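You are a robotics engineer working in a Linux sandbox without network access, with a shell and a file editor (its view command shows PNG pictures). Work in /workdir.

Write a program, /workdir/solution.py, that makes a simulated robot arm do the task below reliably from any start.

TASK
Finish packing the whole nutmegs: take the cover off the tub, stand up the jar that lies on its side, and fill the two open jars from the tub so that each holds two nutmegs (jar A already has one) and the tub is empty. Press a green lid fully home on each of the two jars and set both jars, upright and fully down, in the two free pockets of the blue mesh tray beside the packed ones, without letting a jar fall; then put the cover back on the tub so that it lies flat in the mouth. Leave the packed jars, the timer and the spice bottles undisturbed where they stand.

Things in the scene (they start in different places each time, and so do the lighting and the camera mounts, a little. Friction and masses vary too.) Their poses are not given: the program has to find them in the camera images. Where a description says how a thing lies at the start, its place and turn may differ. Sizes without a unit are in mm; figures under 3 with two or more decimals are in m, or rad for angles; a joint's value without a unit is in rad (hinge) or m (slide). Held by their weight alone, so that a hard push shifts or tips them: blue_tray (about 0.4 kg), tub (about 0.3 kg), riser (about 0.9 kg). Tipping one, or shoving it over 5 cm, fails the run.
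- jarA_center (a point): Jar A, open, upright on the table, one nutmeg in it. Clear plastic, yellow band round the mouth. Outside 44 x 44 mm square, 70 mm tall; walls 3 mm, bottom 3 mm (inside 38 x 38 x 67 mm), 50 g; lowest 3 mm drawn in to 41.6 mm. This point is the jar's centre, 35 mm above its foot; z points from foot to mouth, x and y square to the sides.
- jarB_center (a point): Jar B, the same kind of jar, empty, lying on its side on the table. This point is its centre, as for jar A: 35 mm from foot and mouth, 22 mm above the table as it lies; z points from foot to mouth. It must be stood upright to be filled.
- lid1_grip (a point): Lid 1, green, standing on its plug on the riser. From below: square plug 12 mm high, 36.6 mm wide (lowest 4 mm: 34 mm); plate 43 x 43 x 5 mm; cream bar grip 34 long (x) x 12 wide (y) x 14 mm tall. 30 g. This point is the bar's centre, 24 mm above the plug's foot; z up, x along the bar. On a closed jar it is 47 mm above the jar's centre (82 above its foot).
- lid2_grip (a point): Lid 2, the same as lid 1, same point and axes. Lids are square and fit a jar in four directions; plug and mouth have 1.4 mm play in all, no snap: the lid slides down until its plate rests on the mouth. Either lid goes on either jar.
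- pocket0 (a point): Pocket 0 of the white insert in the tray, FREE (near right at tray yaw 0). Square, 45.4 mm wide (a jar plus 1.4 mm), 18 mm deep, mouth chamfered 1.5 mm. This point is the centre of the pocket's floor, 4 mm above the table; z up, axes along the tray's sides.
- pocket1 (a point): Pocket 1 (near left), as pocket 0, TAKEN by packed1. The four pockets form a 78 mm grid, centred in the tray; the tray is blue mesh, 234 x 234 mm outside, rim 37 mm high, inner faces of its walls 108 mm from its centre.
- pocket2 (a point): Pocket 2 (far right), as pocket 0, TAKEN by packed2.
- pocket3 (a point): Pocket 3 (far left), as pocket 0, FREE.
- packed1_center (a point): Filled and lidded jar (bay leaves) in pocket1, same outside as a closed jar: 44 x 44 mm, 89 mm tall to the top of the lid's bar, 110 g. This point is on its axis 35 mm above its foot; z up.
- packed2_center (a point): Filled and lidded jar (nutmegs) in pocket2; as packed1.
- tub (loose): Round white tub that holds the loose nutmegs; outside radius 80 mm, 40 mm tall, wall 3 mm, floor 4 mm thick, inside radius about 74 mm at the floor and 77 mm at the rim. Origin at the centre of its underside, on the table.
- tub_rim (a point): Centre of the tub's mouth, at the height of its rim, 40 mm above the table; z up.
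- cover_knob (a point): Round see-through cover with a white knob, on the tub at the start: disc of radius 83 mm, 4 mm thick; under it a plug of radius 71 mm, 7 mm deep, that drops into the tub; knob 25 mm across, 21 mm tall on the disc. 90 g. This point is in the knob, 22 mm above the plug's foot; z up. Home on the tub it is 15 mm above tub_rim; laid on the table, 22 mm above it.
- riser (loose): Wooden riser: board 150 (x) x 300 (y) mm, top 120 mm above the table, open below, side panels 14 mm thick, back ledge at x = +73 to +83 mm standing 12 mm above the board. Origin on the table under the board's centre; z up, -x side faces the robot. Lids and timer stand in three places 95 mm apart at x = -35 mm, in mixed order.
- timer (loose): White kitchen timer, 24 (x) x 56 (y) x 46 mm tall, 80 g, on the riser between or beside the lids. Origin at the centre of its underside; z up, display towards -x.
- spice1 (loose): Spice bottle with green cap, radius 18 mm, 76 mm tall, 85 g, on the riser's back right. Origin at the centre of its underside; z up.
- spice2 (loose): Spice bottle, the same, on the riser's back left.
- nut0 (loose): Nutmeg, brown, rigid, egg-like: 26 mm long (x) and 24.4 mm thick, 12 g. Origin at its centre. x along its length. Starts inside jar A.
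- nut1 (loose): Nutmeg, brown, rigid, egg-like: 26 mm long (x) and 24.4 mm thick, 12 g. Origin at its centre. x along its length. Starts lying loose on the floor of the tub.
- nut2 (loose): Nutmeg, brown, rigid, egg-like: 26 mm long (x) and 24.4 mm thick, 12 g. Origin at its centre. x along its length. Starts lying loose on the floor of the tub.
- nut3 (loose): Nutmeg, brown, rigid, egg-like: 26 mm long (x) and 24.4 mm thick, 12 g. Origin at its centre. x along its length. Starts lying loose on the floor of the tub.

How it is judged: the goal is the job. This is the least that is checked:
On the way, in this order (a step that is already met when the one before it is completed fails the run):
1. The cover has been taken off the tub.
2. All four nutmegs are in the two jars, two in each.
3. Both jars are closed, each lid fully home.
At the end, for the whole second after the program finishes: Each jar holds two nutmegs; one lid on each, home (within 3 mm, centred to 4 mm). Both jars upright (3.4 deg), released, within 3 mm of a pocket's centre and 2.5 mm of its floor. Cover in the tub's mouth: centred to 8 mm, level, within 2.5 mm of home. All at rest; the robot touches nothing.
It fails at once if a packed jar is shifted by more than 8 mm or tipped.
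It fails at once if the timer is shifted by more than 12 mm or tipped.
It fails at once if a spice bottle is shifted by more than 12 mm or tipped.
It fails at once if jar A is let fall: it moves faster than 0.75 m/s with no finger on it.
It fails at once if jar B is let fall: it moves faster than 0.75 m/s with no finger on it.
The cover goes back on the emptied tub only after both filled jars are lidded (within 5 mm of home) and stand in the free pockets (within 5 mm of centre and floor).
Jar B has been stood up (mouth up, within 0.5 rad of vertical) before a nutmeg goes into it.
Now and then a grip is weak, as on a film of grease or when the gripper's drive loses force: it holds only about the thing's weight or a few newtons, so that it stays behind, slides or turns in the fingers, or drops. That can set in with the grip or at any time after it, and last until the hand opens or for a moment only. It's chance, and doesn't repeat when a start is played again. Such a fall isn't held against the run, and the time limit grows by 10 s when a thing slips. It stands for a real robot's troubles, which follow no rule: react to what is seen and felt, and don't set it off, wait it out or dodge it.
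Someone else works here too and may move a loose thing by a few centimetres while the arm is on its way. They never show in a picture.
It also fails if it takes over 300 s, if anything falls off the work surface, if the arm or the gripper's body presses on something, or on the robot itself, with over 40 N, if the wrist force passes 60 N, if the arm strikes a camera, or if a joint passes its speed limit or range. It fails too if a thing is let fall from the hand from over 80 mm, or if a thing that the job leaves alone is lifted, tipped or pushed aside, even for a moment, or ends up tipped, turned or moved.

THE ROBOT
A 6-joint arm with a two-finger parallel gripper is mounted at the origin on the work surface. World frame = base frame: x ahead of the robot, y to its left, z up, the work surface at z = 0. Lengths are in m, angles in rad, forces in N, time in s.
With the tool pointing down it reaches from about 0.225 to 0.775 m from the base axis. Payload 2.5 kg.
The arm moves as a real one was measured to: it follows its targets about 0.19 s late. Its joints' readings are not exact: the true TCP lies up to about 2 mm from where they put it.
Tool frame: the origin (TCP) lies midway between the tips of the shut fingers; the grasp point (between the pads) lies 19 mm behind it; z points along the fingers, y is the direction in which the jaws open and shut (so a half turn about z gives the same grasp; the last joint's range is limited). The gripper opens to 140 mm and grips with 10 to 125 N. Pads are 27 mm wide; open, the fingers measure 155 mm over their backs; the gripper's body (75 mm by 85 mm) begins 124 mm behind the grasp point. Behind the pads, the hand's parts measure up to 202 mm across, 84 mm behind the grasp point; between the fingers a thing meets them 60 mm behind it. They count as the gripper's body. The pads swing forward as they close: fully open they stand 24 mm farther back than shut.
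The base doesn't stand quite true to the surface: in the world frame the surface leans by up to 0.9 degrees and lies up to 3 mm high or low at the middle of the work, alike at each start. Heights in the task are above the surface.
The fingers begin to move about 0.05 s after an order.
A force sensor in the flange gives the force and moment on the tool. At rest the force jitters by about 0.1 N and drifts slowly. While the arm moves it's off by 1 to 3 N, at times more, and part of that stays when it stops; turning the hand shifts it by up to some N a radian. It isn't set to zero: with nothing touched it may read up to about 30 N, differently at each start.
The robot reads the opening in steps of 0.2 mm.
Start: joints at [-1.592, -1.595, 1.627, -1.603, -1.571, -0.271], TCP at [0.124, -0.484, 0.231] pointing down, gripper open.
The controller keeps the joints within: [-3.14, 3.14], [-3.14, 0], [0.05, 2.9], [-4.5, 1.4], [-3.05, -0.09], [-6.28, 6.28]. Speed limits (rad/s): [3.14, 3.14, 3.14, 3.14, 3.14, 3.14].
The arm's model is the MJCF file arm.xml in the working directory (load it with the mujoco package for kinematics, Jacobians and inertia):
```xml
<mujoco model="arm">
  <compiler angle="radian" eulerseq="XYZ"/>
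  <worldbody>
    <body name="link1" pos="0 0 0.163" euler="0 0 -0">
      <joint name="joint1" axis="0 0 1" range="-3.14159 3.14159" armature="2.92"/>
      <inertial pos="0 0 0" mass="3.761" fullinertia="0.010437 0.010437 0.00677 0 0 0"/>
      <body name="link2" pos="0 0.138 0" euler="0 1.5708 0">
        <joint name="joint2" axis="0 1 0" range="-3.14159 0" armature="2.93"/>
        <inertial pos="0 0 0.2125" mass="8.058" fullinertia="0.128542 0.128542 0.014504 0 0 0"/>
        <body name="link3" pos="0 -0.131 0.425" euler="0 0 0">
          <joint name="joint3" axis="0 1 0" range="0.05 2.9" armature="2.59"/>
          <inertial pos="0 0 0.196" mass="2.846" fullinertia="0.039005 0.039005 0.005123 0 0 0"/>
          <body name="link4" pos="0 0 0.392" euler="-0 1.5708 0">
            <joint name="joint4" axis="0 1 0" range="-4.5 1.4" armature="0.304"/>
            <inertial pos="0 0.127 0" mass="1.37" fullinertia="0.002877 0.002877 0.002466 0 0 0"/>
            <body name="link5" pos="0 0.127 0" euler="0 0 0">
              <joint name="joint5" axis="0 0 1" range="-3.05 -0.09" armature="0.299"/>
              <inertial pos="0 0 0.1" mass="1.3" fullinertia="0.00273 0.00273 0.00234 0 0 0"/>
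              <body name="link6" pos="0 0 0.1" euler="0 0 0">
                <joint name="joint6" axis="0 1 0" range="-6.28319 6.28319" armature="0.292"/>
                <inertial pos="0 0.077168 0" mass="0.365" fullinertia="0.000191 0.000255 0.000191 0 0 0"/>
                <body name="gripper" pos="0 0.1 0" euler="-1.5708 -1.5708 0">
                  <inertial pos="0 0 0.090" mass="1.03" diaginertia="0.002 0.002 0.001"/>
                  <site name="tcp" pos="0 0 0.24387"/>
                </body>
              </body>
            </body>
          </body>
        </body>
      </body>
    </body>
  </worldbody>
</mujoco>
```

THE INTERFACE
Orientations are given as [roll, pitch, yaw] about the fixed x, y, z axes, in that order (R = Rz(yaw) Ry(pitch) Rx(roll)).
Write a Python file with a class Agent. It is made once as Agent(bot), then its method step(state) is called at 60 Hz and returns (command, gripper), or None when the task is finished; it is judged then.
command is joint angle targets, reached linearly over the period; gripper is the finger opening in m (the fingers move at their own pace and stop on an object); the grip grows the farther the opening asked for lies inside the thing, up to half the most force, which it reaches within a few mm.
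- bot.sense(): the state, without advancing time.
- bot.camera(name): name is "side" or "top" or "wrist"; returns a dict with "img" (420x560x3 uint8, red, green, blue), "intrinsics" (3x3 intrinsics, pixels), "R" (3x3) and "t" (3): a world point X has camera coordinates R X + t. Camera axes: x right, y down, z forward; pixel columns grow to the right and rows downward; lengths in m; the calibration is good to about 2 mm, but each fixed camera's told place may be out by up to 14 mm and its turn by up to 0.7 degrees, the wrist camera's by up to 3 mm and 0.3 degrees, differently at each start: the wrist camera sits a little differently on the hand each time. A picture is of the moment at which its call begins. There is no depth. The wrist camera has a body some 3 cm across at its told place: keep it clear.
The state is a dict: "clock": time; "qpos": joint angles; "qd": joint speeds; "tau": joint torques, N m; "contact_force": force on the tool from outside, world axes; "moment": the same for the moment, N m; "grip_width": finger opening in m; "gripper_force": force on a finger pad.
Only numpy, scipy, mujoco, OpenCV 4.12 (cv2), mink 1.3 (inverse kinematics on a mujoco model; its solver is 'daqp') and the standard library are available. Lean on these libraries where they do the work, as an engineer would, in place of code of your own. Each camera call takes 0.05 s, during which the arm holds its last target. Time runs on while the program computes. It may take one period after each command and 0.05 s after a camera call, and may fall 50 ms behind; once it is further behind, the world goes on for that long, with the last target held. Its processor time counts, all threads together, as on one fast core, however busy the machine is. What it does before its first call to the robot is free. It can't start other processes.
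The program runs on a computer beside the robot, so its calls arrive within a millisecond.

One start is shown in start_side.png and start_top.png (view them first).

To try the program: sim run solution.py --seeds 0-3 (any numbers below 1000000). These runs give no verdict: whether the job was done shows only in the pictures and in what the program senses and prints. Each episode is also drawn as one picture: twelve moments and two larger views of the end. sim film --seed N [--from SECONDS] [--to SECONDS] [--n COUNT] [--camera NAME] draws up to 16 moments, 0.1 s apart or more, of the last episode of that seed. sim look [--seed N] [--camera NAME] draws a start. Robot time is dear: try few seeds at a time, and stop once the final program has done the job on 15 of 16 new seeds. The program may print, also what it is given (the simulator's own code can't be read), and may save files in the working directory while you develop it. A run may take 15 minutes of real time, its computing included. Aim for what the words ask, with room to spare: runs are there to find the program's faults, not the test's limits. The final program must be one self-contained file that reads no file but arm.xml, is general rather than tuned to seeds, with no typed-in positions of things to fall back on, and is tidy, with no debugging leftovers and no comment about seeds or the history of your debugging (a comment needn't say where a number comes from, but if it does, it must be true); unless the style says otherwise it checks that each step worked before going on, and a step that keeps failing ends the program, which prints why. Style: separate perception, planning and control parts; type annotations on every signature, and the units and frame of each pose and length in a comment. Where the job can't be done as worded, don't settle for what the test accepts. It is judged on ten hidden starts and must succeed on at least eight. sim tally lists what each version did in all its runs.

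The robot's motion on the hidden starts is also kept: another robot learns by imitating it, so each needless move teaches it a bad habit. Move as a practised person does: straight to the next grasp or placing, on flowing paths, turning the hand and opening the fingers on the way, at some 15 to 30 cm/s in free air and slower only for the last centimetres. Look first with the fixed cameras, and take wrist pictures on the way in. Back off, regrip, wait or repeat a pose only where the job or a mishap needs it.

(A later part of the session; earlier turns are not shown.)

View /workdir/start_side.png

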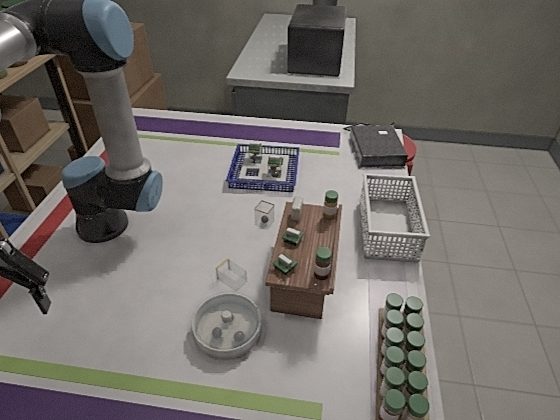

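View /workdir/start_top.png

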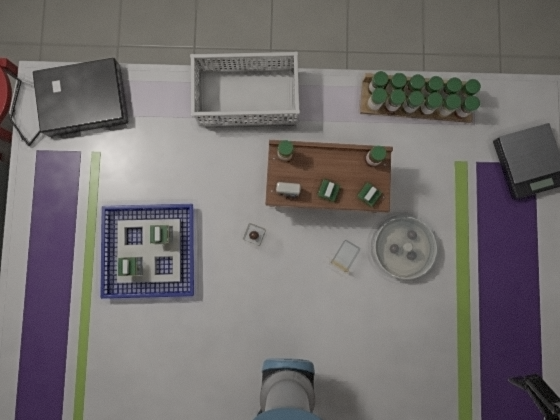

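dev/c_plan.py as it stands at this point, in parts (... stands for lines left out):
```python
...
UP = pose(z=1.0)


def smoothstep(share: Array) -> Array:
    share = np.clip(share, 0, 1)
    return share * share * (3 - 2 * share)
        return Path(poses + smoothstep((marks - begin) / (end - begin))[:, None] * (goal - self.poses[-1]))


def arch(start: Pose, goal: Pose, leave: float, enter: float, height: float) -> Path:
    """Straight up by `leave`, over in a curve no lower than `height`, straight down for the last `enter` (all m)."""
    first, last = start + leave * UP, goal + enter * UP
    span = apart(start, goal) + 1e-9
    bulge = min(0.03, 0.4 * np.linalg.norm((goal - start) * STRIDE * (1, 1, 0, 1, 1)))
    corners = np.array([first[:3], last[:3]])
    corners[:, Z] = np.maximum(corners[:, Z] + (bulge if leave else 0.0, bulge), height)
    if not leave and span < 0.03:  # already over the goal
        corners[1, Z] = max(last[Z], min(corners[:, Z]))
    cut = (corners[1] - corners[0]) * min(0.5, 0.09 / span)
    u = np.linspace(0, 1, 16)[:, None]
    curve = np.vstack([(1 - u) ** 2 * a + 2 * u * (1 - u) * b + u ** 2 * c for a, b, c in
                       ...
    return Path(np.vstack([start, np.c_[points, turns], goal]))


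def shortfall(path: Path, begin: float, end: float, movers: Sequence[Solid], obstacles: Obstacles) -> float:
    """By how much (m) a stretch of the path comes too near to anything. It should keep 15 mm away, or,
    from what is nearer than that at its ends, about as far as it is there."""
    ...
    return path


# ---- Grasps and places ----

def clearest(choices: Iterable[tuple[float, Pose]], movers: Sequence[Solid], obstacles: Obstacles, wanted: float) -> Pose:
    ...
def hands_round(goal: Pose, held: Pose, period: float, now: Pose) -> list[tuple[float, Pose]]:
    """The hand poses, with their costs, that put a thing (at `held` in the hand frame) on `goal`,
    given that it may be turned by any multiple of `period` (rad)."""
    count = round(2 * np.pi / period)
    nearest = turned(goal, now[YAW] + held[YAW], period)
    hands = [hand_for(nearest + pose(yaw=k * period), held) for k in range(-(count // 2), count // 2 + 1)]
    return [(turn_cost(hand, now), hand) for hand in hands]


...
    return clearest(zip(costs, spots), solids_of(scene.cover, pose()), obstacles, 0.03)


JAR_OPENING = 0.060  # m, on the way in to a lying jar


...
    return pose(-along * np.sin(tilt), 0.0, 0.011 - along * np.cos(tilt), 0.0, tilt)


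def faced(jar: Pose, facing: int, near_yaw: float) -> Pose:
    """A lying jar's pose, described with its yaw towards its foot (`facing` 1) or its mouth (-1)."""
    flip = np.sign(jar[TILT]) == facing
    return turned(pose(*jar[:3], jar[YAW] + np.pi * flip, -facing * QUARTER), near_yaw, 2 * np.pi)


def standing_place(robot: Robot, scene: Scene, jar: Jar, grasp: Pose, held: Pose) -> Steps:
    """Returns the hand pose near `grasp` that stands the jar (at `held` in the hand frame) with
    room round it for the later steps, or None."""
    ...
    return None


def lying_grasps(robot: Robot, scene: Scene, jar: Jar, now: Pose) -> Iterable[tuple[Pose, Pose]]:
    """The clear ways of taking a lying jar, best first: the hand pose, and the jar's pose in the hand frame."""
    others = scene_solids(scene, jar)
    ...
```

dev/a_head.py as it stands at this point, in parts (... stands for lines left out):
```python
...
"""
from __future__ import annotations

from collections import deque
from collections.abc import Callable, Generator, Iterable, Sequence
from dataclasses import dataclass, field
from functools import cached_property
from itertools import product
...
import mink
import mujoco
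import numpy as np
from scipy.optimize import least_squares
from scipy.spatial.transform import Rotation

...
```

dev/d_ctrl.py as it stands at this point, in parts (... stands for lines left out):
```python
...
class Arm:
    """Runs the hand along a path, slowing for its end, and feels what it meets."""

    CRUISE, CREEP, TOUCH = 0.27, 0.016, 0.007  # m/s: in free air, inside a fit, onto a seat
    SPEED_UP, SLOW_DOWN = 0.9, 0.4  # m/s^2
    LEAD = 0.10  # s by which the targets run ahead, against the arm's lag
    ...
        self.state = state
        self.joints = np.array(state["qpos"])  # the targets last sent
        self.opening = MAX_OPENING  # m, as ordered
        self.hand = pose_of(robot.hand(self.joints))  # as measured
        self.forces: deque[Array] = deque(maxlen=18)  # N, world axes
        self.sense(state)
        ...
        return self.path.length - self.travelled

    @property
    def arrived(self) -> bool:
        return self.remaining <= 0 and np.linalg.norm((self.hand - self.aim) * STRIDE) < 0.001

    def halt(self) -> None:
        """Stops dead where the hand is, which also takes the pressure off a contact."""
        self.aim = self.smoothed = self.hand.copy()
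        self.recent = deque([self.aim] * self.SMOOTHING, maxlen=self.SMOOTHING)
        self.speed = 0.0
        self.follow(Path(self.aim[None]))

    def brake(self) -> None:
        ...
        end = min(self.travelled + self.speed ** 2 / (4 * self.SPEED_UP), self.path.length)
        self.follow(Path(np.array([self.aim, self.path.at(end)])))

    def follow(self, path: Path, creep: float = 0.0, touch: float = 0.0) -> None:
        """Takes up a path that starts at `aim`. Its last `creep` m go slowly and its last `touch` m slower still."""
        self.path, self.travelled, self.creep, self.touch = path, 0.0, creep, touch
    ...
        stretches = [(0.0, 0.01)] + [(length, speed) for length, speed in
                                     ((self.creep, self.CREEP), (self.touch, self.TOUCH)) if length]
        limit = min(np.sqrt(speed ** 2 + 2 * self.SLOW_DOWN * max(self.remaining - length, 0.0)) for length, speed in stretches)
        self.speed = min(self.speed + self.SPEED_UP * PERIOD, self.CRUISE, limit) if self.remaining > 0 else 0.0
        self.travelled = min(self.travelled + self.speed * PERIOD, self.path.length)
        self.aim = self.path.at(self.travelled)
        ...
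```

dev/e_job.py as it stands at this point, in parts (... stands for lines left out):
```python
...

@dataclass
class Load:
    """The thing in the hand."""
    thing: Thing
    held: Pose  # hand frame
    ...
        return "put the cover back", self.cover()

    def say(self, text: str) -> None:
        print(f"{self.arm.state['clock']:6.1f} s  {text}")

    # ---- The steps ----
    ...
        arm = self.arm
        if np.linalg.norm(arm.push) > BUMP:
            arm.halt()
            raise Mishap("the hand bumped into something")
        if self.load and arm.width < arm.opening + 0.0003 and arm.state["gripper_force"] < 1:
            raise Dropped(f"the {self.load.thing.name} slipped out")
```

```bash
cd /workdir/dev; python - <<'E'
s=open('b_perc.py').read()
def R(a,b):
    global s
    assert a in s,a
    s=s.replace(a,b)
R('''        white = np.median(grey, axis=0) if len(grey) else np.full(3, 150.0)
''','''        white = np.median(grey / grey[:, 1:2], axis=0) * np.median(grey[:, 1]) if len(grey) else np.full(3, 150.0)
''')
R('/ 0.05, -0.5, 2)','/ 0.05, -1.5, 2.5)')
R('''step: float) -> Array:
        """A colour map, held to 0..1, on''','''step: float, floor: float = 0.0) -> Array:
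        """A colour map, held between `floor` and 1, on''')
R('np.clip(getattr(self, colour), 0, 1)','np.clip(getattr(self, colour), floor, 1)')
R('    weight: float = 1.0\n','    weight: float = 1.0\n    floor: float = 0.0  # values of the colour below this count as this\n')
R('span + self.cells, self.step) for','span + self.cells, self.step, mark.floor) for')
a=s.index('COVER = Kind'); b=s.index('NUT = Kind')
s=s[:a]+'''COVER = Kind(Template([Mark("tint", COVER_PLUG, disc(COVER_RADIUS - 0.012), ring(COVER_RADIUS, 0.024), 1.0, -0.3),
                       Mark("tint", 0.022, disc(KNOB_RADIUS), disc(KNOB_RADIUS + 0.010), -0.7, -1.0)],
                      0.096, 0.002, 0.3), cover_edges, ROUND)
'''+s[b:]
R('''def tray_edges''','''def cover_edges(view: View, p: Pose) -> list[Edges]:
    """The clear disc's outline, and the knob as a hole in it."""
    plate = np.vstack([circle(COVER_RADIUS, COVER_PLUG, 40), circle(COVER_RADIUS, COVER_DISC_TOP, 40)])
    knob = np.vstack([circle(KNOB_RADIUS, COVER_DISC_TOP, 20), circle(KNOB_TOP_RADIUS, COVER_TOP, 20)])
    return [Edges(np.concatenate([silhouette(view, p, plate), silhouette(view, p, knob)[:, ::-1]]), "tint", contrast=0.1)]


def tray_edges''')
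R('''    pose: Pose  # table frame; stale while the thing is in the hand
''','''    pose: Pose  # table frame; while the thing is in the hand, where it was taken from
    lost: bool = False  # the pose is only a guess
''')
R('''    nuts: list[Thing] = field(default_factory=list)  # those seen in no jar''','''    nuts: list[Thing]  # those in no jar''')
R('[], lids)','[], lids, [])')
R('''    top.hide(apply(matrix(scene.tub.pose)''','''    scene.nuts = [Thing("nutmeg", scene.tub.pose + pose(z=TUB_FLOOR + NUT_RADIUS), lost=True) for _ in range(3)]
    top.hide(apply(matrix(scene.tub.pose)''')
a=s.index('    def hide_furniture'); b=s.index('    def hide_furniture')
R('''    def hide_furniture(''','''    def floor_at(self, place: Array) -> float:
        """The height (m) of what a small thing comes to lie on at the x, y of `place`."""
        x, y = relative(self.riser.pose, pose(*place[:2]))[:2]
        if RISER_FRONT < x < RISER_BACK and abs(y) < RISER_WIDTH / 2:
            return RISER_HEIGHT
        if np.abs(relative(self.tray.pose, pose(*place[:2]))[:2]).max() < INSERT_SIDE / 2:
            return POCKET_FLOOR if self.pocket_at(place) is not None else INSERT_TOP
        if apart(place, self.cover.pose) < COVER_RADIUS:
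            return self.cover.pose[Z] + COVER_DISC_TOP
        return TUB_FLOOR if apart(place, self.tub.pose) < TUB_INNER else 0.0

    def pocket_at(self, place: Array) -> int | None:
        """The free pocket that a jar at the x, y (m) of `place` would stand in."""
        return next((k for k, pocket in enumerate(FREE_POCKETS) if apart(place, self.in_tray(pocket)) < 0.003), None)

    def jar_under(self, place: Array, within: float) -> Jar | None:
        """The open, standing jar whose axis is `within` (m) of `place`."""
        return next((jar for jar in self.jars if not jar.closed and not jar.lying and apart(place, jar.pose) < within), None)

    def cover_at(self, place: Array) -> Pose:
        """How the cover comes to rest at the x, y (m) of `place`: home, on the tub's rim, leaning on it or flat."""
        offset, tub = apart(place, self.tub.pose), self.tub.pose
        if offset < 0.007:
            return at(place, COVER_HOME)
        if offset < TUB_RADIUS:
            return at(place, pose(z=TUB_HEIGHT - 0.002))
        if offset > TUB_RADIUS + COVER_RADIUS - 0.005:
            return at(place, pose())
        lean = np.arcsin(TUB_HEIGHT / offset)
        return at(place, pose(z=0.075 * np.sin(lean), yaw=np.arctan2(place[Y] - tub[Y], place[X] - tub[X]), tilt=lean))

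    def hide_jars(self, view: View, but: Thing | None = None) -> None:
        """Keeps the jars and their contents, those packed at the start too, out of a search."""
        packed = [self.in_tray(pocket) for pocket in TAKEN_POCKETS]
        for p in packed + [jar.pose for jar in self.jars if jar is not but]:
            view.hide(apply(matrix(p), prism(JAR_SIDE + 0.004, -JAR_HEIGHT / 2, JAR_HEIGHT / 2 + 0.006)))

    def hide_furniture(''')
R('''    def sees(self''','''    def fresh(self) -> View:
        """A copy in which more can be hidden."""
        other = copy(self)
        other.visible = self.visible.copy()
        return other

    def sees(self''')
R('''class Cameras:''','''def in_hand(view: View, thing: Thing, held: Pose) -> Pose | None:
    """How a lid or jar, last known at `held`, now sits in the fingers; None if that can't be made out.
    The view and both poses are in the hand frame. Differences too small to tell are left out."""
    if isinstance(thing, Jar) and abs(held[TILT]) > 0.1:
        pivot = pose(z=0.02)
        for turn in np.radians([0, 15, -15, 30, -30, 45, -45, 60, -60]):
            start = compose(pivot + pose(tilt=turn), held - pivot)
            seen = fit(view, start, held_jar_edges, pose(0.005, 0.0, 0.005, 0.0, 0.2), (10, 4, 2))
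            if seen is not None:
                return held if np.all(np.abs(seen - held) < pose(0.008, 1, 0.008, 1, 0.15)) else seen
        return None
    edges = lid_edges if not isinstance(thing, Jar) else closed_jar_edges if thing.closed else held_jar_edges
    for slide in (0.0, 0.015):
        seen = fit(view, held - pose(z=slide), edges, pose(0.0002, 0.0, 0.01), (10, 4, 2))
        if seen is not None:
            return held if abs(seen[Z] - held[Z]) < 0.003 else seen
    return None


class Tracker:
    """Keeps the scene up to date from views. Each `see_` method says whether it saw the thing
    within `reach` (m) of where it was."""

    REACH = 0.055  # m: someone may have moved a thing by a few centimetres

    def __init__(self, cameras: Cameras) -> None:
        self.cameras = cameras
        self.scene = survey(cameras.top())
        self.aligned = False  # whether the overhead camera has been set against the wrist camera

    def align(self, error: Pose) -> None:
        """Corrects the overhead camera, and the things known only from it, by a level error (m)."""
        scene, shift = self.scene, pose(error[X], error[Y])
        self.cameras.top_shift += shift[:3]
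        for thing in (scene.tray, scene.riser, scene.timer, *scene.jars, *scene.lids):
            thing.pose = thing.pose + shift
        self.aligned = True

    def see_open_tub(self, top: View) -> None:
        """Aligns the overhead camera again, in case the tub had been moved, and finds the nutmegs."""
        tub = self.scene.tub.pose
        for found in TUB.template.search(top, tub, self.REACH):
            self.align(tub - found)
            top.rebase(matrix(tub - found))
        self.see_nuts(top, tub, TUB_INNER - NUT_RADIUS)

    @staticmethod
    def note(thing: Thing, found: Pose | None) -> bool:
        if found is not None:
            thing.pose, thing.lost = found, False
        return found is not None

    def see_tray(self, view: View) -> bool:
        return self.note(self.scene.tray, TRAY.find(view, self.scene.tray.pose, 0.035, 0.08))

    def see_tub(self, view: View) -> bool:
        scene, before = self.scene, self.scene.tub.pose
        if not self.note(scene.tub, TUB.find(view, before, self.REACH)):
            return False
        shift = scene.tub.pose - before
        if not self.aligned:
            self.align(shift)
        for thing in (*scene.nuts, scene.cover):
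            if apart(thing.pose, before) < TUB_INNER and (thing is scene.cover or apart(shift, pose()) > 0.004):
                thing.pose = thing.pose + shift
        return True

    def see_cover(self, view: View, reach: float = REACH) -> bool:
        scene, cover = self.scene, self.scene.cover
        if scene.cover_home and not cover.lost:
            return self.see_tub(view)
        found = COVER.find(view, cover.pose, reach)
        if found is None:
            return False
        rest = scene.cover_at(found)
        if abs(rest[Z] - cover.pose[Z]) > 0.003:
            found = COVER.find(view, rest, 0.02)
        return self.note(cover, None if found is None else scene.cover_at(found))

    def see_lid(self, view: View, lid: Thing, reach: float = REACH) -> bool:
        view = view.fresh()
        self.scene.hide_jars(view, self.scene.jar_under(lid.pose, 0.03))
        for other in self.scene.lids:
            if other is not lid:
                view.hide(apply(matrix(other.pose), prism(LID_SIDE + 0.006, LID_PLUG, LID_TOP)))
        return self.note(lid, LID.find(view, lid.pose, reach))

    def see_jar(self, view: View, jar: Jar, reach: float = REACH) -> bool:
        view = view.fresh()
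        self.scene.hide_jars(view, jar)
        if jar.lying:
            return self.note(jar, LYING_JAR.find(view, faced(jar.pose, 1, jar.pose[YAW]), reach))
        if not jar.closed:
            return self.note(jar, STANDING_JAR.find(view, pose(*jar.pose[:4]), reach))
        lid = LID.find(view, pose(*jar.pose[:4]) + LID_HOME, reach)
        return self.note(jar, None if lid is None else lid - LID_HOME)

    def loose_nuts(self, view: View, centre: Array, reach: float) -> list[Pose]:
        """The nutmegs in full view, in no jar, within `reach` (m) of `centre`."""
        scene, view, eye, nuts = self.scene, view.fresh(), view.camera[:3, 3], []
        scene.hide_furniture(view)
        scene.hide_jars(view)
        for p in NUT.template.search(view, pose(*centre[:2], NUT_RADIUS), reach, spacing=0.02):
            p[:3] += (eye - p[:3]) * scene.floor_at(p) / (eye[Z] - p[Z])
            if apart(p, centre) < reach + 0.005 and apart(p, pose()) < FARTHEST and self.in_view(view, p):
                nuts.append(p)
        return nuts

    @staticmethod
    def in_view(view: View, nut: Pose) -> bool:
        return view.sees(nut[:3] + circle(NUT_RADIUS, 0.0, 16)) > 0.9

    def see_nuts(self, view: View, centre: Array, reach: float) -> list[Thing]:
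        """Pairs the nutmegs seen with those known or lost, and returns the latter."""
        found = self.loose_nuts(view, centre, reach)
        known = [nut for nut in self.scene.nuts if nut.lost or self.in_view(view, nut.pose)]
        costs = np.array([[0.05 if nut.lost else apart(nut.pose, p) for p in found] for nut in known])
        pairs = zip(*linear_sum_assignment(costs.reshape(len(known), len(found))))
        return [known[i] for i, j in pairs if costs[i, j] < 0.07 and self.note(known[i], found[j])]

    def see_nut(self, view: View, nut: Thing) -> bool:
        tub = self.scene.tub
        if apart(nut.pose, tub.pose) > TUB_INNER:
            return nut in self.see_nuts(view, nut.pose, self.REACH)
        self.see_tub(view)
        return nut in self.see_nuts(view, tub.pose, TUB_INNER - NUT_RADIUS)

    def nut_went_in(self, view: View, jar: Jar) -> bool:
        """Whether brown shows in the jar and no unaccounted nutmeg lies beside it."""
        floor = view.project(apply(matrix(jar.pose), np.vstack([circle(r, -0.015, 8) for r in (0.004, 0.009, 0.014)])))
        beside = [p for p in self.loose_nuts(view, jar.pose, 0.06) if all(apart(p, nut.pose) > 0.02 for nut in self.scene.nuts)]
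        self.last_brown = np.mean(sample(view.brown, floor[None]) > 0.25)  #DEV
        return np.mean(sample(view.brown, floor[None]) > 0.25) > 0.12 and not beside

    def see_lost(self, view: View, thing: Thing, reach: float) -> bool:
        """Looks for a thing that has fallen or strayed, in the ways in which it may now lie."""
        scene = self.scene
        if isinstance(thing, Jar):
            return self._see_lost_jar(view, thing, reach)
        if thing is scene.cover:
            return self.see_cover(view, reach)
        if thing is scene.tub:
            return self.note(thing, TUB.find(view, thing.pose, reach))
        if thing is scene.tray:
            return self.note(thing, TRAY.find(view, thing.pose, 0.06, 0.3))
        if thing.name == "lid":
            return self._see_lost_lid(view, thing, reach)
        for jar in scene.jars:
            self.see_jar(view, jar)
        return thing in self.see_nuts(view, thing.pose, reach)

    def _see_lost_lid(self, view: View, lid: Thing, reach: float) -> bool:
        scene, guess = self.scene, lid.pose

        def resting(p: Pose) -> Pose:
            jar = scene.jar_under(p, 0.02)
            return pose(p[X], p[Y], JAR_HEIGHT - 0.002 if jar else scene.floor_at(p), p[YAW])

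        jar = scene.jar_under(guess, 0.02)
        if jar and (found := LID.find(view, jar.pose + LID_HOME, 0.004)) is not None and apart(found, jar.pose) < 0.0014:
            scene.lids.remove(lid)
            jar.closed, lid.lost = True, False
            return True
        for z in dict.fromkeys((resting(guess)[Z], 0.0, RISER_HEIGHT)):
            lid.pose = pose(guess[X], guess[Y], z, guess[YAW])
            if self.see_lid(view, lid, reach) and abs(resting(lid.pose)[Z] - z) < 0.03:
                lid.pose = resting(lid.pose)
                if self.see_lid(view, lid, 0.02):
                    return True
        lid.pose, lid.lost = guess, True
        return False

    def _see_lost_jar(self, view: View, jar: Jar, reach: float) -> bool:
        scene, guess, was_closed = self.scene, jar.pose, jar.closed
        upright = pose(guess[X], guess[Y], scene.floor_at(guess) + JAR_HEIGHT / 2, guess[YAW])
        for jar.pose, jar.closed in ((upright, was_closed), (upright, False), (at(guess, LYING), False)):
            if self.see_jar(view, jar, reach) and (not jar.closed or self.is_on_jar(view, jar)):
                break
        else:
            jar.pose, jar.closed, jar.lost = guess, was_closed, True
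            return False
        if jar.closed:
            jar.pose[Z] = scene.floor_at(jar.pose) + JAR_HEIGHT / 2
            self.see_jar(view, jar, 0.015)
            jar.pocket = scene.pocket_at(jar.pose)
        elif was_closed:
            plate = view.project(apply(matrix(jar.pose), square(LID_SIDE / 2, JAR_HEIGHT / 2 + 0.003)) * 0.5
                                 + np.roll(apply(matrix(jar.pose), square(LID_SIDE / 2, JAR_HEIGHT / 2 + 0.003)), 1, axis=0) * 0.5)
            jar.closed = bool(sample(view.green, plate[None]).max() > 0.7)
            if not jar.closed:
                scene.lids.append(Thing("lid", at(jar.pose, pose()), lost=True))
        if not jar.closed:
            for p in self.loose_nuts(view, jar.pose, 0.2):
                if jar.nuts and all(apart(p, nut.pose) > 0.02 for nut in scene.nuts):
                    jar.nuts -= 1
                    scene.nuts.append(Thing("nutmeg", p))
        return True

    @staticmethod
    def is_on_jar(view: View, jar: Jar) -> bool:
        """Whether the lid just seen is as large as it would look at the height of the jar's mouth."""
        seen = fit(view, jar.pose, closed_jar_edges, pose(0.02, 0.02, 0.05, 0.1), (4, 2))
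        return seen is not None and abs(seen[Z] - jar.pose[Z]) < 0.04


class Cameras:''')
R('''    def in_tray(self''','''    @property
    def cover_home(self) -> bool:
        return abs(self.cover.pose[Z] - COVER_HOME[Z]) < 0.0025 and apart(self.cover.pose, self.tub.pose) < 0.007

    def in_tray(self''')
# move Cameras ahead of Tracker
a=s.index('def in_hand('); b=s.index('class Cameras:'); s=s[:a]+s[b:]+s[a:b]
p=open('c_plan.py').read(); a=p.index('def faced('); b=p.index('def standing_place'); faced=p[a:b]; p=p[:a]+p[b:]
R('def first_match(',faced+'def first_match(')
open('b_perc.py','w').write(s)

s=p
R('''def arch(start: Pose, goal: Pose, leave: float, enter: float, height: float) -> Path:
    """Straight up by `leave`, over in a curve no lower than `height`, straight down for the last `enter` (all m)."""''',
'''def arch(start: Pose, goal: Pose, leave: float, enter: float, raised: Array) -> Path:
    """Straight up by `leave`, over in a curve whose two shoulders are `raised`, and straight down
    for the last `enter` (all m)."""''')
R('''    corners[:, Z] = np.maximum(corners[:, Z] + (bulge if leave else 0.0, bulge), height)
    if not leave and span < 0.03:  # already over the goal
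        corners[1, Z] = max(last[Z], min(corners[:, Z]))
''','''    corners[:, Z] += (bulge if leave else 0.0, bulge)
    if not leave and span < 0.05:  # nearly over the goal: no need to climb
        corners[1, Z] = max(last[Z], min(corners[:, Z]))
    corners[:, Z] += raised
''')
a=s.index('def shortfall'); b=s.index('# ---- Grasps and places')
s=s[:a]+'''def shortfalls(path: Path, begin: float, end: float, movers: Sequence[Solid], obstacles: Obstacles) -> tuple[Array, Array]:
    """Poses along a stretch of the path, and by how much (m) each comes too near to anything. It should
    keep 15 mm away or, from what is nearer than that at the stretch's ends, about as far as it is there."""
    poses = np.array([path.at(distance) for distance in np.linspace(begin, end, int(abs(end - begin) / 0.016) + 3)])
    gaps = np.array([obstacles.gaps(movers, p) for p in poses])
    return poses, (np.minimum(0.015, np.minimum(gaps[0], gaps[-1]) - 0.002) - gaps).max(axis=1)


def route(start: Pose, goal: Pose, leave: float, enter: float, movers: Sequence[Solid], obstacles: Obstacles) -> Path:
    """A low arch on which the movers (hand frame) pass clear of the obstacles."""
    raised, tried = np.zeros(2), []
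    for attempt in range(10):
        path = arch(start, goal, leave, enter, raised)
        poses, lacks = shortfalls(path, leave, path.length - enter, movers, obstacles)
        if lacks.max() <= 0:
            return path
        tried.append((round(lacks.max(), 3), attempt, path))
        worst = poses[lacks.argmax()]
        nearness = np.array([apart(worst, goal), apart(worst, start)]) + 1e-3
        raised += (0.012 + min(lacks.max(), 0.03)) * nearness / nearness.max()
    lack, _, path = min(tried)
    if lack > 0.008:
        raise Mishap("there is no clear way")
    return path


'''+s[b:]
R('''    count = round(2 * np.pi / period)
    nearest = turned(goal, now[YAW] + held[YAW], period)
    hands = [hand_for(nearest + pose(yaw=k * period), held) for k in range(-(count // 2), count // 2 + 1)]
''','''    period = np.pi if abs(goal[TILT]) > 0.05 else period
    count, nearest = round(np.pi / period), round((now[YAW] - goal[YAW]) / period)
    hands = [hand_for(pose(*goal[:3], goal[YAW] + k * period, goal[TILT] * np.cos(k * period)), held)
             for k in range(nearest - count, nearest + count + 1)]
''')
R('''JAR_OPENING = 0.060''','''def free_spot(scene: Scene, thing: Thing, near: Array, room: float) -> Pose:
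    """The place on the table nearest to `near` with `room` (m) round it, the thing itself aside."""
    spots = spots_round(near, 0.24, 0.02)
    return clearest(((apart(spot, near), spot) for spot in spots), [cylinder(pose(), room, 0.0, JAR_HEIGHT)],
                    Obstacles(scene_solids(scene, thing)), 0.015)


JAR_OPENING = 0.060''')
open('c_plan.py','w').write(s)

s=open('a_head.py').read()
R('import least_squares','import least_squares, linear_sum_assignment')
R('from collections import deque','from collections import Counter, deque')
R('from dataclasses','from copy import copy\nfrom dataclasses')
open('a_head.py','w').write(s)

s=open('d_ctrl.py').read()
a=s.index('    def brake'); b=s.index('    def follow')
s=s[:a]+'''    def stop(self) -> None:
        """Comes to rest where the path has got to."""
        self.follow(Path(self.aim[None]))

'''+s[b:]
R('''        self.speed = 0.0
        self.follow(Path(self.aim[None]))''','''        self.speed = 0.0
        self.stop()''')
R('0.27, 0.016, 0.007  # m/s: in free air, inside a fit, onto a seat','0.27, 0.07, 0.018, 0.007  # m/s: free air, trying a grip, in a fit, onto a seat')
R('CRUISE, CREEP, TOUCH','CRUISE, LIFT, CREEP, TOUCH')
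R('self.SPEED_UP * PERIOD, self.CRUISE,','self.SPEED_UP * PERIOD, self.pace,')
R('''        self.hand = pose_of(robot''','''        self.pace = self.CRUISE  # m/s, the most that is allowed just now
        self.hand = pose_of(robot''')
R('''    @property
    def push''','''    @property
    def squeeze(self) -> float:
        """The force on a pad, N."""
        return self.state["gripper_force"]

    @property
    def push''')
R('''    @property
    def arrived(self) -> bool:
        return self.remaining <= 0 and np.linalg.norm((self.hand - self.aim) * STRIDE) < 0.001''','''    @property
    def lag(self) -> float:
        """How far (m of path) the hand is behind its aim."""
        return stride(self.hand, self.aim)

    @property
    def arrived(self) -> bool:
        return self.remaining <= 0 and self.lag < 0.001''')
open('d_ctrl.py','w').write(s)
s=open('c_plan.py').read()
R('def smoothstep','''def stride(a: Pose, b: Pose) -> float:
    """The length (m) of the straight path between two poses."""
    return float(np.linalg.norm((a - b) * STRIDE))


def smoothstep''')
open('c_plan.py','w').write(s)
E
cat > e_job.py <<'E'
# ======================================================================================
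# The job
# ======================================================================================

@dataclass(frozen=True)
class Approach:
    """The way in to a goal. Lengths in m."""
    enter: float  # above the goal; from here down the hand or its load is among things
    creep: float = 0.0  # this much goes slowly, on until the load touches down
    straight: float = 0.014  # this much more above `enter` is straight down
    looks: tuple[float, ...] = (0.115, 0.028)  # wrist pictures are taken this far before `enter`


@dataclass(frozen=True)
class Grip:
    """How a kind of thing is taken from above. Lengths in m."""
    held: Pose  # the thing's pose in the hand frame
    width: float
    opening: float  # on the way in and out
    enter: float  # the TCP is this far above its grasp when the fingertips are just above the thing
    period: float  # rad of yaw between grasps that are alike


ANY_YAW = np.pi / 12
KNOB_GRIP = Grip(pose(z=-0.014), 2 * KNOB_RADIUS, 0.050, 0.024, ANY_YAW)
NUT_GRIP = Grip(pose(z=0.005), 0.0247, 0.040, 0.024, ANY_YAW)
LID_GRIP = Grip(pose(z=-0.0195), BAR_WIDTH, 0.034, 0.018, np.pi)
JAR_GRIP = Grip(pose(z=-0.003), JAR_SIDE, 0.058, 0.056, QUARTER)

FREE_AIR = Approach(0.0, straight=0.0, looks=())
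ONTO_TABLE = Approach(0.010, creep=0.005, straight=0.0, looks=())
FEELING_DOWN = Approach(0.016, creep=0.016, straight=0.0, looks=())
TO_LYING_JAR = Approach(0.042)
STANDING_UP = Approach(0.012, creep=0.006, straight=0.0, looks=(0.04,))
OVER_JAR = Approach(0.012)
INTO_JAR = Approach(LID_PLUG + 0.006, creep=LID_PLUG + 0.003, straight=0.06, looks=(0.065, 0.030))
INTO_POCKET = Approach(INSERT_TOP - POCKET_FLOOR + 0.008, creep=INSERT_TOP - POCKET_FLOOR + 0.003)
INTO_TUB = Approach(COVER_PLUG + 0.008, creep=COVER_PLUG + 0.003)

SQUEEZE = 0.0024  # m by which the opening asked for lies inside a thing
FIRM = 5.0  # N on a pad: less is a weak grip
BUMP, CONTACT = 15.0, 3.0  # N: a collision on the way, a touch at a creep
OVERSHOOT = 0.003  # m beyond a seat that the hand may go to feel it
SEATED = 0.004  # m: a touch this near the seat is the seat; the ledges to catch on are twice as high
NUDGES = 0.0011 * np.array([(0, 0), (0, 0), (1, 0), (-1, 0), (0, 1), (0, -1)])  # m, x and y, after each jam
OVERVIEW_HEIGHT = 0.24  # m, of the TCP
TRIES = 6


@dataclass
class Load:
    """The thing in the hand."""
    thing: Thing
    grip: Grip
    held: Pose  # hand frame
    taken_at: Pose  # the hand's pose
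    weak: bool = False  # the grip has been felt to give
    unsafe: bool = False  # it is to be put down and taken anew
    jams: int = 0


@dataclass(frozen=True)
class Check:
    """A look at how a step went, taken once the hand has risen to `height` (m) on its next way."""
    height: float
    judge: Callable[[View], None]


class Job:
    """Chooses the next step from what is known of the scene, so a step that went wrong is simply chosen again."""

    def __init__(self, robot: Robot, arm: Arm, cameras: Cameras) -> None:
        self.robot, self.arm, self.cameras = robot, arm, cameras
        self.tracker: Tracker
        self.scene: Scene
        self.load: Load | None = None
        self.check: Check | None = None
        self.free_height = 0.0  # m: the TCP must rise to here before it moves off
        self.tub_seen = False

    # ---- The order of work ----

    def run(self) -> Steps:
        try:
            self.cameras.calibrate_wrist(self.robot.hand(self.arm.state["qpos"]))
            self.robot.camera_place = self.cameras.mount[:3, 3]
            self.tracker = Tracker(self.cameras)
        except Mishap as mishap:
            return self.say(f"cannot start: {mishap}")
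        self.scene = self.tracker.scene
        failures: Counter[str] = Counter()
        while step := self.next_step():
            name, steps = step
            self.say(name)
            try:
                yield from steps
            except Mishap as mishap:
                self.say(f"  {mishap}")
                yield from self.come_to_rest()
                failures[name] += 1
                if failures[name] == TRIES:
                    return self.say(f"giving up: could not {name} in {TRIES} tries, the last because {mishap}")
        self.say("done")

    def next_step(self) -> tuple[str, Steps] | None:
        scene = self.scene
        if self.load and self.load.unsafe:
            return f"put {self.load.thing} down", self.put_down()
        for thing in scene.things():
            if thing.lost and (self.tub_seen or thing not in scene.nuts):
                return f"find {thing}", self.find(thing)
        if all(jar.pocket is not None for jar in scene.jars):
            if self.load or not scene.cover_home:
                return "put the cover back", self.replace_cover()
            return ("withdraw", self.withdraw()) if self.arm.hand[Z] < self.free_height else None
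        if scene.covered:
            return "take the cover off", self.uncover()
        if not self.tub_seen:
            return "look into the tub", self.look_into_tub()
        for jar in scene.jars:
            if jar.lying:
                return f"stand {jar} up", self.stand(jar)
        for jar in sorted(scene.jars, key=lambda jar: jar.nuts):
            if jar.nuts < 2:
                return f"put a nutmeg into {jar}", self.fill(jar)
        jar = min((jar for jar in scene.jars if jar.pocket is None), key=lambda jar: (not jar.closed, jar.nuts, jar.name == "jar A"))
        return (f"set {jar} in the tray", self.stow(jar)) if jar.closed else (f"close {jar}", self.close(jar))

    def say(self, text: str) -> None:
        print(f"{self.arm.state['clock']:6.1f} s  {text}")

    # ---- The steps ----

    def uncover(self) -> Steps:
        scene = self.scene
        yield from self.take(scene.cover, KNOB_GRIP, self.tracker.see_cover)
        spot = parking_spot(scene)
        yield from self.travel(self.aiming(lambda: spot, ANY_YAW), ONTO_TABLE)
        yield from self.release()
        scene.cover.pose = at(scene.cover.pose, pose())

    def look_into_tub(self) -> Steps:
        self.tracker.see_open_tub(self.cameras.top())
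        self.tub_seen = True
        yield

    def stand(self, jar: Jar) -> Steps:
        if self.load and self.load.thing is not jar:
            return (yield from self.put_down())
        if not self.load:
            grasp = yield from lying_grasp_plan(self.robot, self.scene, jar, self.arm.aim)
            if grasp is None:
                return (yield from self.make_room(jar))
            yield from self.take_lying(jar, *grasp)
        load = self.load
        place = yield from standing_place(self.robot, self.scene, jar, self.arm.aim, load.held)
        if place is None:
            load.unsafe = True
            raise Mishap("there is no place to stand it as it is held")
        goal = compose(place, load.held)
        yield from self.travel(lambda: hand_for(goal, load.held), STANDING_UP)
        yield from self.release(JAR_HEIGHT + 0.016 + (PACKED_HEIGHT - JAR_HEIGHT) * jar.closed)
        jar.pose = at(jar.pose, STANDING) + pose(yaw=jar.pose[YAW])

        def judge(view: View) -> None:
            if fit(view, jar.pose, held_jar_edges, ON_SUPPORT, (8, 4, 2)) is None:
                jar.lost = True
                raise Mishap(f"{jar} does not stand where it was put")

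        self.check = Check(self.free_height - 0.005, judge)

    def take_lying(self, jar: Jar, hand: Pose, held: Pose) -> Steps:
        facing = -int(np.sign(held[TILT]))
        gripper = self.robot.hand_solids(JAR_OPENING)

        def aim() -> Pose:
            goal = hand_for(faced(jar.pose, facing, hand[YAW]), held)
            if stride(goal, hand) > 0.08 or Obstacles(scene_solids(self.scene, jar)).gap(gripper, goal) < 0.003:
                raise Mishap(f"{jar} now needs another grasp")
            return goal

        def see(view: View) -> bool:
            for other in self.scene.jars:
                if other is not jar and apart(other.pose, jar.pose) < 0.15:
                    self.tracker.see_jar(view, other)
            return self.tracker.see_jar(view, jar)

        yield from self.travel(aim, TO_LYING_JAR, JAR_OPENING, jar, see)
        jar.pose = faced(jar.pose, facing, hand[YAW])
        yield from self.close_on(jar, Grip(held, JAR_SIDE, JAR_OPENING, 0.02, 2 * np.pi))

    def make_room(self, lying: Jar) -> Steps:
        """Moves the standing jar away from the lying one, which it keeps the hand from."""
        jar = next((jar for jar in self.scene.jars if not jar.lying and apart(jar.pose, lying.pose) < 0.16), None)
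        if jar is None:
            raise Mishap(f"there is no room to take {lying}")
        self.say(f"  {jar} is in the way")
        spot = free_spot(self.scene, jar, jar.pose, 0.06, lying.pose)
        yield from self.take(jar, JAR_GRIP, lambda view: self.tracker.see_jar(view, jar))
        goal = at(spot, STANDING) + pose(yaw=self.arm.aim[YAW])
        yield from self.travel(self.aiming(lambda: goal, QUARTER), ONTO_TABLE)
        yield from self.release()

    def fill(self, jar: Jar) -> Steps:
        scene = self.scene
        nut = self.load.thing if self.load else min(scene.nuts, key=lambda nut: apart(nut.pose, jar.pose))
        yield from self.take(nut, NUT_GRIP, lambda view: self.tracker.see_nut(view, nut))
        over_mouth = pose(z=JAR_HEIGHT + 0.002 + self.load.held[Z])  # the fingertips 2 mm above the rim
        yield from self.travel(self.aiming(lambda: at(jar.pose, over_mouth), ANY_YAW, jar), OVER_JAR, None, jar,
                               lambda view: self.tracker.see_jar(view, jar))
        yield from self.release(self.arm.hand[Z] + 0.010)
        scene.nuts.remove(nut)
        jar.nuts += 1

        def judge(view: View) -> None:
            if not self.tracker.nut_went_in(view, jar):
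                jar.nuts -= 1
                nut.lost = True
                scene.nuts.append(nut)
                raise Mishap(f"the nutmeg is not seen in {jar}")
            print("   brown", self.tracker.last_brown)  #DEV

        self.check = Check(self.free_height - 0.002, judge)

    def close(self, jar: Jar) -> Steps:
        scene = self.scene
        lid = self.load.thing if self.load else min(scene.lids, key=lambda lid: apart(lid.pose, jar.pose))
        yield from self.take(lid, LID_GRIP, lambda view: self.tracker.see_lid(view, lid))
        grasp = self.aiming(lambda: jar.pose, QUARTER, jar, JAR_GRIP)  # the hand is to go on down to the jar
        yield from self.insert(lambda: hand_for(at(jar.pose, STANDING) + LID_HOME + pose(yaw=grasp()[YAW]), self.load.held),
                               INTO_JAR, jar, lambda view: self.tracker.see_jar(view, jar))
        yield from self.release(0.0, JAR_GRIP.opening)
        scene.lids.remove(lid)
        jar.closed = True

    def stow(self, jar: Jar) -> Steps:
        scene = self.scene
        if not self.load and apart(self.arm.aim, jar.pose) < 0.004 and self.tracker.see_jar(self.look(), jar):
            hand = hand_for(turned(jar.pose, self.arm.aim[YAW], QUARTER), JAR_GRIP.held)
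            if stride(hand, pose(*self.arm.aim[:2], hand[Z], self.arm.aim[YAW])) < 0.006:
                yield from self.travel(lambda: hand, FREE_AIR, JAR_GRIP.opening)
                yield from self.close_on(jar, JAR_GRIP)
            else:
                self.free_height = jar.pose[Z] - JAR_GRIP.held[Z] + JAR_GRIP.enter
        yield from self.take(jar, JAR_GRIP, lambda view: self.tracker.see_jar(view, jar))
        free = [k for k in range(len(FREE_POCKETS)) if all(other.pocket != k for other in scene.jars)]
        pocket = max(free, key=lambda k: apart(scene.in_tray(FREE_POCKETS[k]), jar.pose))
        yield from self.insert(self.aiming(lambda: scene.in_tray(FREE_POCKETS[pocket]), QUARTER),
                               INTO_POCKET, scene.tray, self.tracker.see_tray)
        yield from self.release()
        jar.pocket = pocket
        jar.pose[Z] = POCKET_FLOOR + JAR_HEIGHT / 2

        def judge(view: View) -> None:
            if not self.tracker.see_jar(view, jar, 0.02) or scene.pocket_at(jar.pose) != pocket:
                jar.pocket, jar.lost = None, True
                raise Mishap(f"{jar} is not down in its pocket")
            print("   in pocket", relative(scene.in_tray(FREE_POCKETS[pocket]), jar.pose) * 1000)  #DEV

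        self.check = Check(self.free_height - 0.01, judge)

    def replace_cover(self) -> Steps:
        scene = self.scene
        yield from self.take(scene.cover, KNOB_GRIP, self.tracker.see_cover)
        short = yield from self.travel(self.aiming(lambda: at(scene.tub.pose, COVER_HOME), ANY_YAW), INTO_TUB,
                                       None, scene.tub, self.tracker.see_tub)
        yield from self.release(self.arm.hand[Z] + 0.05)
        scene.cover.pose = scene.cover_at(scene.cover.pose)
        if abs(short) > 0.002:
            scene.cover.lost = True
            raise Mishap("the cover was not felt to seat in the tub")

    def withdraw(self) -> Steps:
        clear = pose(*self.arm.aim[:2], self.free_height + 0.003, *self.arm.aim[3:])
        yield from self.travel(lambda: clear, FREE_AIR)

    # ---- Putting mishaps right ----

    def come_to_rest(self) -> Steps:
        self.arm.stop()
        for _ in range(40):
            yield
            if self.arm.arrived:
                break

    def put_down(self) -> Steps:
        """Sets the load back where it was taken, or else on the nearest free place, to be taken anew."""
        load, arm, thing = self.load, self.arm, self.load.thing
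        load.weak = load.unsafe = True
        view, _ = self.cameras.wrist(arm.width)
        if thing.name not in ("nutmeg", "cover") and (seen := in_hand(view, thing, load.held)) is not None:
            load.held = seen
        now = compose(arm.aim, load.held)
        if stride(arm.aim, load.taken_at) < 0.06:
            goal = thing.pose
        else:
            lie = pose(z=NUT_RADIUS) if thing.name == "nutmeg" else pose()
            if isinstance(thing, Jar):
                lie = STANDING if abs(load.held[TILT]) < 1.0 else pose(z=JAR_SIDE / 2, tilt=np.sign(load.held[TILT]) * QUARTER)
            goal = at(free_spot(self.scene, thing, now, COVER_RADIUS if thing is self.scene.cover else 0.04), lie)
        self.free_height = 0.0
        hand = hand_for(pose(*goal[:3], now[YAW], goal[TILT]), load.held)
        yield from self.travel(lambda: hand, FEELING_DOWN)
        yield from self.release(0.0)
        thing.pose, thing.lost = pose(*thing.pose[:2], goal[Z], now[YAW], goal[TILT]), True
        self.free_height = hand[Z] + (JAR_GRIP.enter if isinstance(thing, Jar) else load.grip.enter)

    def find(self, thing: Thing) -> Steps:
        """Looks for a thing from where the hand is, then from above it, then with the overhead camera."""
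        scene, arm, tracker, guess = self.scene, self.arm, self.tracker, thing.pose
        if tracker.see_lost(self.look(), thing, 0.08):
            return
        jar = scene.jar_under(guess, 0.03) if thing in scene.nuts else None
        for back, side in ((0.05, 0.0), (0.0, 0.0) if thing in scene.nuts else (0.13, 0.08)):
            viewpoint = compose(pose(*guess[:2], OVERVIEW_HEIGHT, arm.aim[YAW]), pose(-back, side))
            if not back:
                viewpoint = pose(0.25, np.copysign(0.32, -guess[Y] - 0.1), OVERVIEW_HEIGHT, arm.aim[YAW])
            viewpoint[:2] *= np.clip(apart(viewpoint, pose()), NEAREST + 0.05, FARTHEST - 0.08) / apart(viewpoint, pose())
            yield from self.travel(lambda: viewpoint, FREE_AIR)
            if tracker.see_lost(self.look(), thing, 0.18):
                return
            if thing in scene.nuts and thing in tracker.see_nuts(self.cameras.top(), WORK_CENTRE, WORK_REACH):
                return
            if jar and tracker.see_jar(view := self.look(), jar) and tracker.nut_went_in(view, jar):
                self.say(f"  it is nowhere but in {jar}")
                scene.nuts.remove(thing)
                jar.nuts += 1
                return
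        raise Mishap(f"{thing} is nowhere to be seen")

    # ---- Gripping ----

    def take(self, thing: Thing, grip: Grip, see: Callable[[View], bool]) -> Steps:
        """Takes a thing from above, unless it is in the hand already."""
        if self.load is None:
            yield from self.travel(self.aiming(lambda: thing.pose, grip.period, thing, grip),
                                   Approach(grip.enter), grip.opening, thing, see)
            yield from self.close_on(thing, grip)

    def close_on(self, thing: Thing, grip: Grip) -> Steps:
        """Closes the fingers, feels that they hold the thing and notes how it sits in them."""
        arm = self.arm
        arm.opening = grip.width - SQUEEZE
        self.free_height = arm.hand[Z] + grip.enter
        widths: deque[float] = deque(maxlen=3)
        for _ in range(24):
            yield
            widths.append(arm.width)
            if arm.squeeze > FIRM and np.ptp(widths) < 0.0003 and abs(arm.width - grip.width) < 0.004:
                break
        else:
            yield from self.open_to(grip.opening)
            thing.lost = True
            raise Mishap(f"the fingers have no firm hold of {thing}")
        print("   grip", round(arm.width * 1000, 1), round(arm.squeeze, 1))  #DEV
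        seen = relative(arm.hand, pose(*thing.pose[:3], arm.hand[YAW]))
        self.load = load = Load(thing, grip, pose(seen[X], 0.0, seen[Z], 0.0, grip.held[TILT]), arm.hand)
        self.free_height = arm.hand[Z] + min(grip.enter, 0.02)
        if grip is JAR_GRIP:  # a jar can stay behind between the pads without their feeling it
            self.check = Check(arm.hand[Z] + 0.007, lambda view: None)

    def release(self, free_height: float | None = None, opening: float | None = None) -> Steps:
        """Lets the load go. The TCP is then to rise to `free_height` (m) before it moves off."""
        load, self.load = self.load, None
        load.thing.pose = compose(self.arm.hand, load.held)
        self.free_height = self.arm.hand[Z] + load.grip.enter if free_height is None else free_height
        yield from self.open_to(opening or load.grip.opening)

    def open_to(self, opening: float) -> Steps:
        self.arm.opening = opening
        for _ in range(30):
            yield
            if self.arm.width > opening - 0.004:
                break

    def insert(self, aim: Callable[[], Pose], approach: Approach, target: Thing, see: Callable[[View], bool]) -> Steps:
        """Presses the load into a close fit; if it catches on the way, the next try comes in a little aside."""
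        load = self.load
        nudge = pose(*NUDGES[load.jams % len(NUDGES)])
        short = yield from self.travel(lambda: compose(aim(), nudge), approach, None, target, see)
        if short > SEATED:
            load.jams += 1
            self.free_height = self.arm.hand[Z] - short + approach.enter
            raise Mishap(f"{load.thing} caught {short * 1000:.0f} mm above its seat")

    # ---- Moving ----

    def aiming(self, goal: Callable[[], Pose], period: float, target: Thing | None = None,
               grip: Grip | None = None) -> Callable[[], Pose]:
        """A function for the hand pose that has a thing, held by `grip` or else the load, at `goal()`. Of the turns
        by `period` (rad) it takes a near one with room from all but the target, and keeps it while there is room."""
        chosen: Pose | None = None

        def aim() -> Pose:
            nonlocal chosen
            held, opening = (grip.held, grip.opening) if grip else (self.load.held, self.load.grip.opening)
            obstacles = Obstacles(scene_solids(self.scene, target, self.load and self.load.thing))
            upright = goal() if period > ANY_YAW or abs(goal()[TILT]) > 0.05 else pose(*goal()[:3])
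            choices = hands_round(upright, held, period, self.arm.aim if chosen is None else chosen)
            chosen = clearest(choices, self.robot.hand_solids(opening), obstacles, 0.008 if chosen is None else 0.003)
            return chosen

        return aim

    def travel(self, aim: Callable[[], Pose], approach: Approach, opening: float | None = None,
               target: Thing | None = None, see: Callable[[View], bool] | None = None) -> Steps:
        """Takes the hand to `aim()`, which follows what `see` makes of the target in the pictures taken on
        the way, and sets the fingers to `opening` (m). Returns how far (m) above the aim the load touched down."""
        arm = self.arm
        opening = opening or arm.opening
        beyond = OVERSHOOT if approach.creep else 0.0
        entry = approach.enter + beyond

        def surroundings() -> tuple[list[Solid], Obstacles]:
            load = solids_of(self.load.thing, self.load.held) if self.load else []
            return (self.robot.hand_solids(max(opening, arm.opening)) + load,
                    Obstacles([*scene_solids(self.scene, self.load and self.load.thing), TABLE]))

        def follow(path: Path) -> None:
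            arm.follow(path, approach.creep + beyond, 1.7 * beyond)

        def plan() -> None:
            end, leave = goal - beyond * UP, max(self.free_height - arm.aim[Z], 0.0)
            if stride(pose(*arm.aim[:2], end[Z], *arm.aim[3:]), end) < 0.006 and not (see and leave):
                follow(Path(np.array([arm.aim, end])))
            else:
                follow(route(arm.aim, end, leave, entry + approach.straight, *surroundings()))

        goal, looks = aim(), list(approach.looks)
        plan()
        for _ in range(round(15 / PERIOD)):
            if arm.arrived:
                return -beyond
            arm.pace = arm.LIFT if self.check and self.load else arm.CRUISE
            if arm.hand[Z] >= self.free_height - 0.001:
                arm.opening, self.free_height = opening, 0.0
            to_go = arm.remaining + arm.lag - entry
            if self.check and arm.hand[Z] >= self.check.height:
                view, judge, self.check = self.look(), self.check.judge, None
                judge(view)
            elif looks and to_go <= looks[0] and not self.free_height:
                looks = [distance for distance in looks if distance < to_go]
                view = self.look()
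                if see and not see(view):
                    print("   look", round(to_go * 1000), False)  #DEV
                    if not looks:
                        target.lost, self.free_height = True, goal[Z] + approach.enter
                        raise Mishap(f"{target} is not where it was")
                    looks = [to_go - 0.04, *looks] if to_go - 0.06 > looks[0] else looks
                before, goal = goal, aim()
                change, room = stride(before, goal), max(arm.remaining - entry, 0.0)
                print("   look", round(to_go * 1000), np.round((goal - before) * 1000, 1))  #DEV
                begin = arm.travelled
                path = arm.path.bent(begin, begin + min(max(0.6 * room, 0.003 + 2 * change), arm.remaining), goal - beyond * UP)
                if change > 0.005 + 0.5 * room or (change > 0.008 and shortfalls(path, 0.0, path.length - entry, *surroundings())[1].max() > 0.004):
                    print("   replan")  #DEV
                    looks = list(approach.looks[-1:])
                    plan()
                else:
                    follow(path)
            felt = CONTACT if arm.remaining < approach.creep + beyond - 0.001 else BUMP
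            if approach.creep and to_go < 0.015 and arm.push[Z] > felt:
                arm.halt()
                print("   touch", np.round((arm.hand - goal) * 1000, 1))  #DEV
                return arm.hand[Z] - goal[Z]
            self.watch()
            yield
        raise Mishap("the hand does not get there")

    def look(self) -> View:
        """A wrist picture in the table frame, the hand and its load hidden. Checks on a lid or jar in the hand."""
        view, hand = self.cameras.wrist(self.arm.width)
        if load := self.load:
            if load.thing.name not in ("nutmeg", "cover"):
                self.review_load(view)
            for solid in solids_of(load.thing, load.held)[-1:]:
                view.hide(apply(solid.frame, box_corners(-solid.half - 0.001, solid.half + 0.001)))
        view.rebase(hand)
        return view

    def review_load(self, view: View) -> None:
        """Takes note of the load's sliding in the fingers; just after the lift, or if it has turned, that is a mishap."""
        load = self.load
        seen = in_hand(view, load.thing, load.held)
        if seen is load.held:
            return
        print("   in hand", seen, load.held)  #DEV
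        load.unsafe = seen is None or stride(self.arm.hand, load.taken_at) < 0.04
        turn = np.inf if seen is None else abs(seen[TILT] - load.held[TILT])
        load.held = load.held if seen is None else seen
        if load.unsafe or turn > 0.1:
            raise Mishap(f"{load.thing} has moved in the fingers")
        self.say(f"  {load.thing} has slid in the fingers")

    def watch(self) -> None:
        """Raises a mishap if the hand has bumped into something, or its grip has given."""
        arm, load = self.arm, self.load
        if np.linalg.norm(arm.push) > BUMP:
            arm.halt()
            self.free_height = arm.hand[Z] + 0.03
            raise Mishap("the hand bumped into something")
        if load is None or arm.squeeze > FIRM:
            return
        if arm.squeeze < 1.0 and arm.width < arm.opening + 0.0003:
            self.load, self.check, arm.opening = None, None, load.grip.opening
            load.thing.pose, load.thing.lost = self.fallen(load), True
            self.free_height = max(arm.hand[Z], load.taken_at[Z] + load.grip.enter) if stride(arm.hand, load.taken_at) < 0.05 else 0.0
            raise Mishap(f"{load.thing} slipped out")
        if not load.weak:
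            load.weak = True
            turning = abs(load.held[TILT]) > 0.1 and stride(arm.hand, load.taken_at) > 0.04
            if arm.remaining > 0.13 and not turning:
                load.unsafe = True
                raise Mishap(f"the grip on {load.thing} has gone weak")

    def fallen(self, load: Load) -> Pose:
        """A guess at where a load that has just slipped out lies."""
        if stride(self.arm.hand, load.taken_at) < 0.035:
            return load.thing.pose
        below = compose(self.arm.hand, load.held)
        if load.thing is self.scene.cover:
            return self.scene.cover_at(below)
        return pose(*below[:2], load.thing.pose[Z] if isinstance(load.thing, Jar) else self.scene.floor_at(below), below[YAW])


class Agent:
    def __init__(self, bot: Any) -> None:
        robot = Robot()
        self.arm = Arm(robot, bot.sense())
        self.job = Job(robot, self.arm, Cameras(bot))
        self.steps = self.job.run()

    def step(self, state: dict[str, Any]) -> tuple[Array, float] | None:
        """Joint targets (rad) and finger opening (m) for the next period, or None when the job is over."""
        self.arm.sense(state)
        try:
            next(self.steps)
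        except StopIteration:
            return None
        return self.arm.command()
E
python - <<'E'
s=open('/workdir/dev/c_plan.py').read()
def R(a,b):
    global s
    assert a in s,a
    s=s.replace(a,b)
a=s.index('def lying_grasps')
s=s[:a]+'''def lying_grasp_plan(robot: Robot, scene: Scene, jar: Jar, now: Pose) -> Steps:
    """Returns a clear grasp of a lying jar from which it can be stood up, as the hand pose and the
    jar's pose in the hand frame, or None."""
    others = scene_solids(scene, jar)
    things, everything = Obstacles(others), Obstacles([*others, TABLE])
    for facing, along, lean in product((1, -1), (0.005, -0.005), np.radians([33, 27, 22, 42, 55])):
        held = lying_grasp(lean, facing, along)
        hand = hand_for(faced(jar.pose, facing, now[YAW] / 2), held)
        if things.gap(robot.hand_solids(JAR_OPENING), hand) > 0.008 and all(
                robot.arm_gap(hand + rise * UP, JAR_OPENING, everything) > 0.03 for rise in (0.0, 0.08)):
            if (yield from standing_place(robot, scene, jar, hand, held)) is not None:
                return hand, held
    return None


'''
R('''near: Array, room: float) -> Pose:
    """The place on the table nearest to `near` with `room` (m) round it, the thing itself aside."""
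    spots = spots_round(near, 0.24, 0.02)''','''near: Array, room: float, shunned: Array | None = None) -> Pose:
    """The place on the table nearest to `near` with `room` (m) round it, the thing itself aside,
    and well away from the `shunned` place."""
    spots = [spot for spot in spots_round(near, 0.24, 0.02) if shunned is None or apart(spot, shunned) > 0.17]''')
open('/workdir/dev/c_plan.py','w').write(s)
s=open('/workdir/dev/b_perc.py').read()
R('''    lost: bool = False  # the pose is only a guess
''','''    lost: bool = False  # the pose is only a guess

    def __str__(self) -> str:
        return self.name if isinstance(self, Jar) else f"the {self.name}"
''')
open('/workdir/dev/b_perc.py','w').write(s)
E
python -c "
from lg import *
a=V(1)
for i in (43,44,45,46): v=a.view(i); print(COVER.find(v,pose(*a.thing(43,'cover')[0][:2]),.055),a.thing(43,'cover')[0],COVER.template.last,fit.last[1:])
for i in (2,3): v=a.view(i); print(COVER.find(v,at(a.thing(i,'tub')[0],COVER_HOME),.055),a.thing(4,'tub')[0],COVER.template.last,fit.last[1:])
"; ./go.sh 2-3
```

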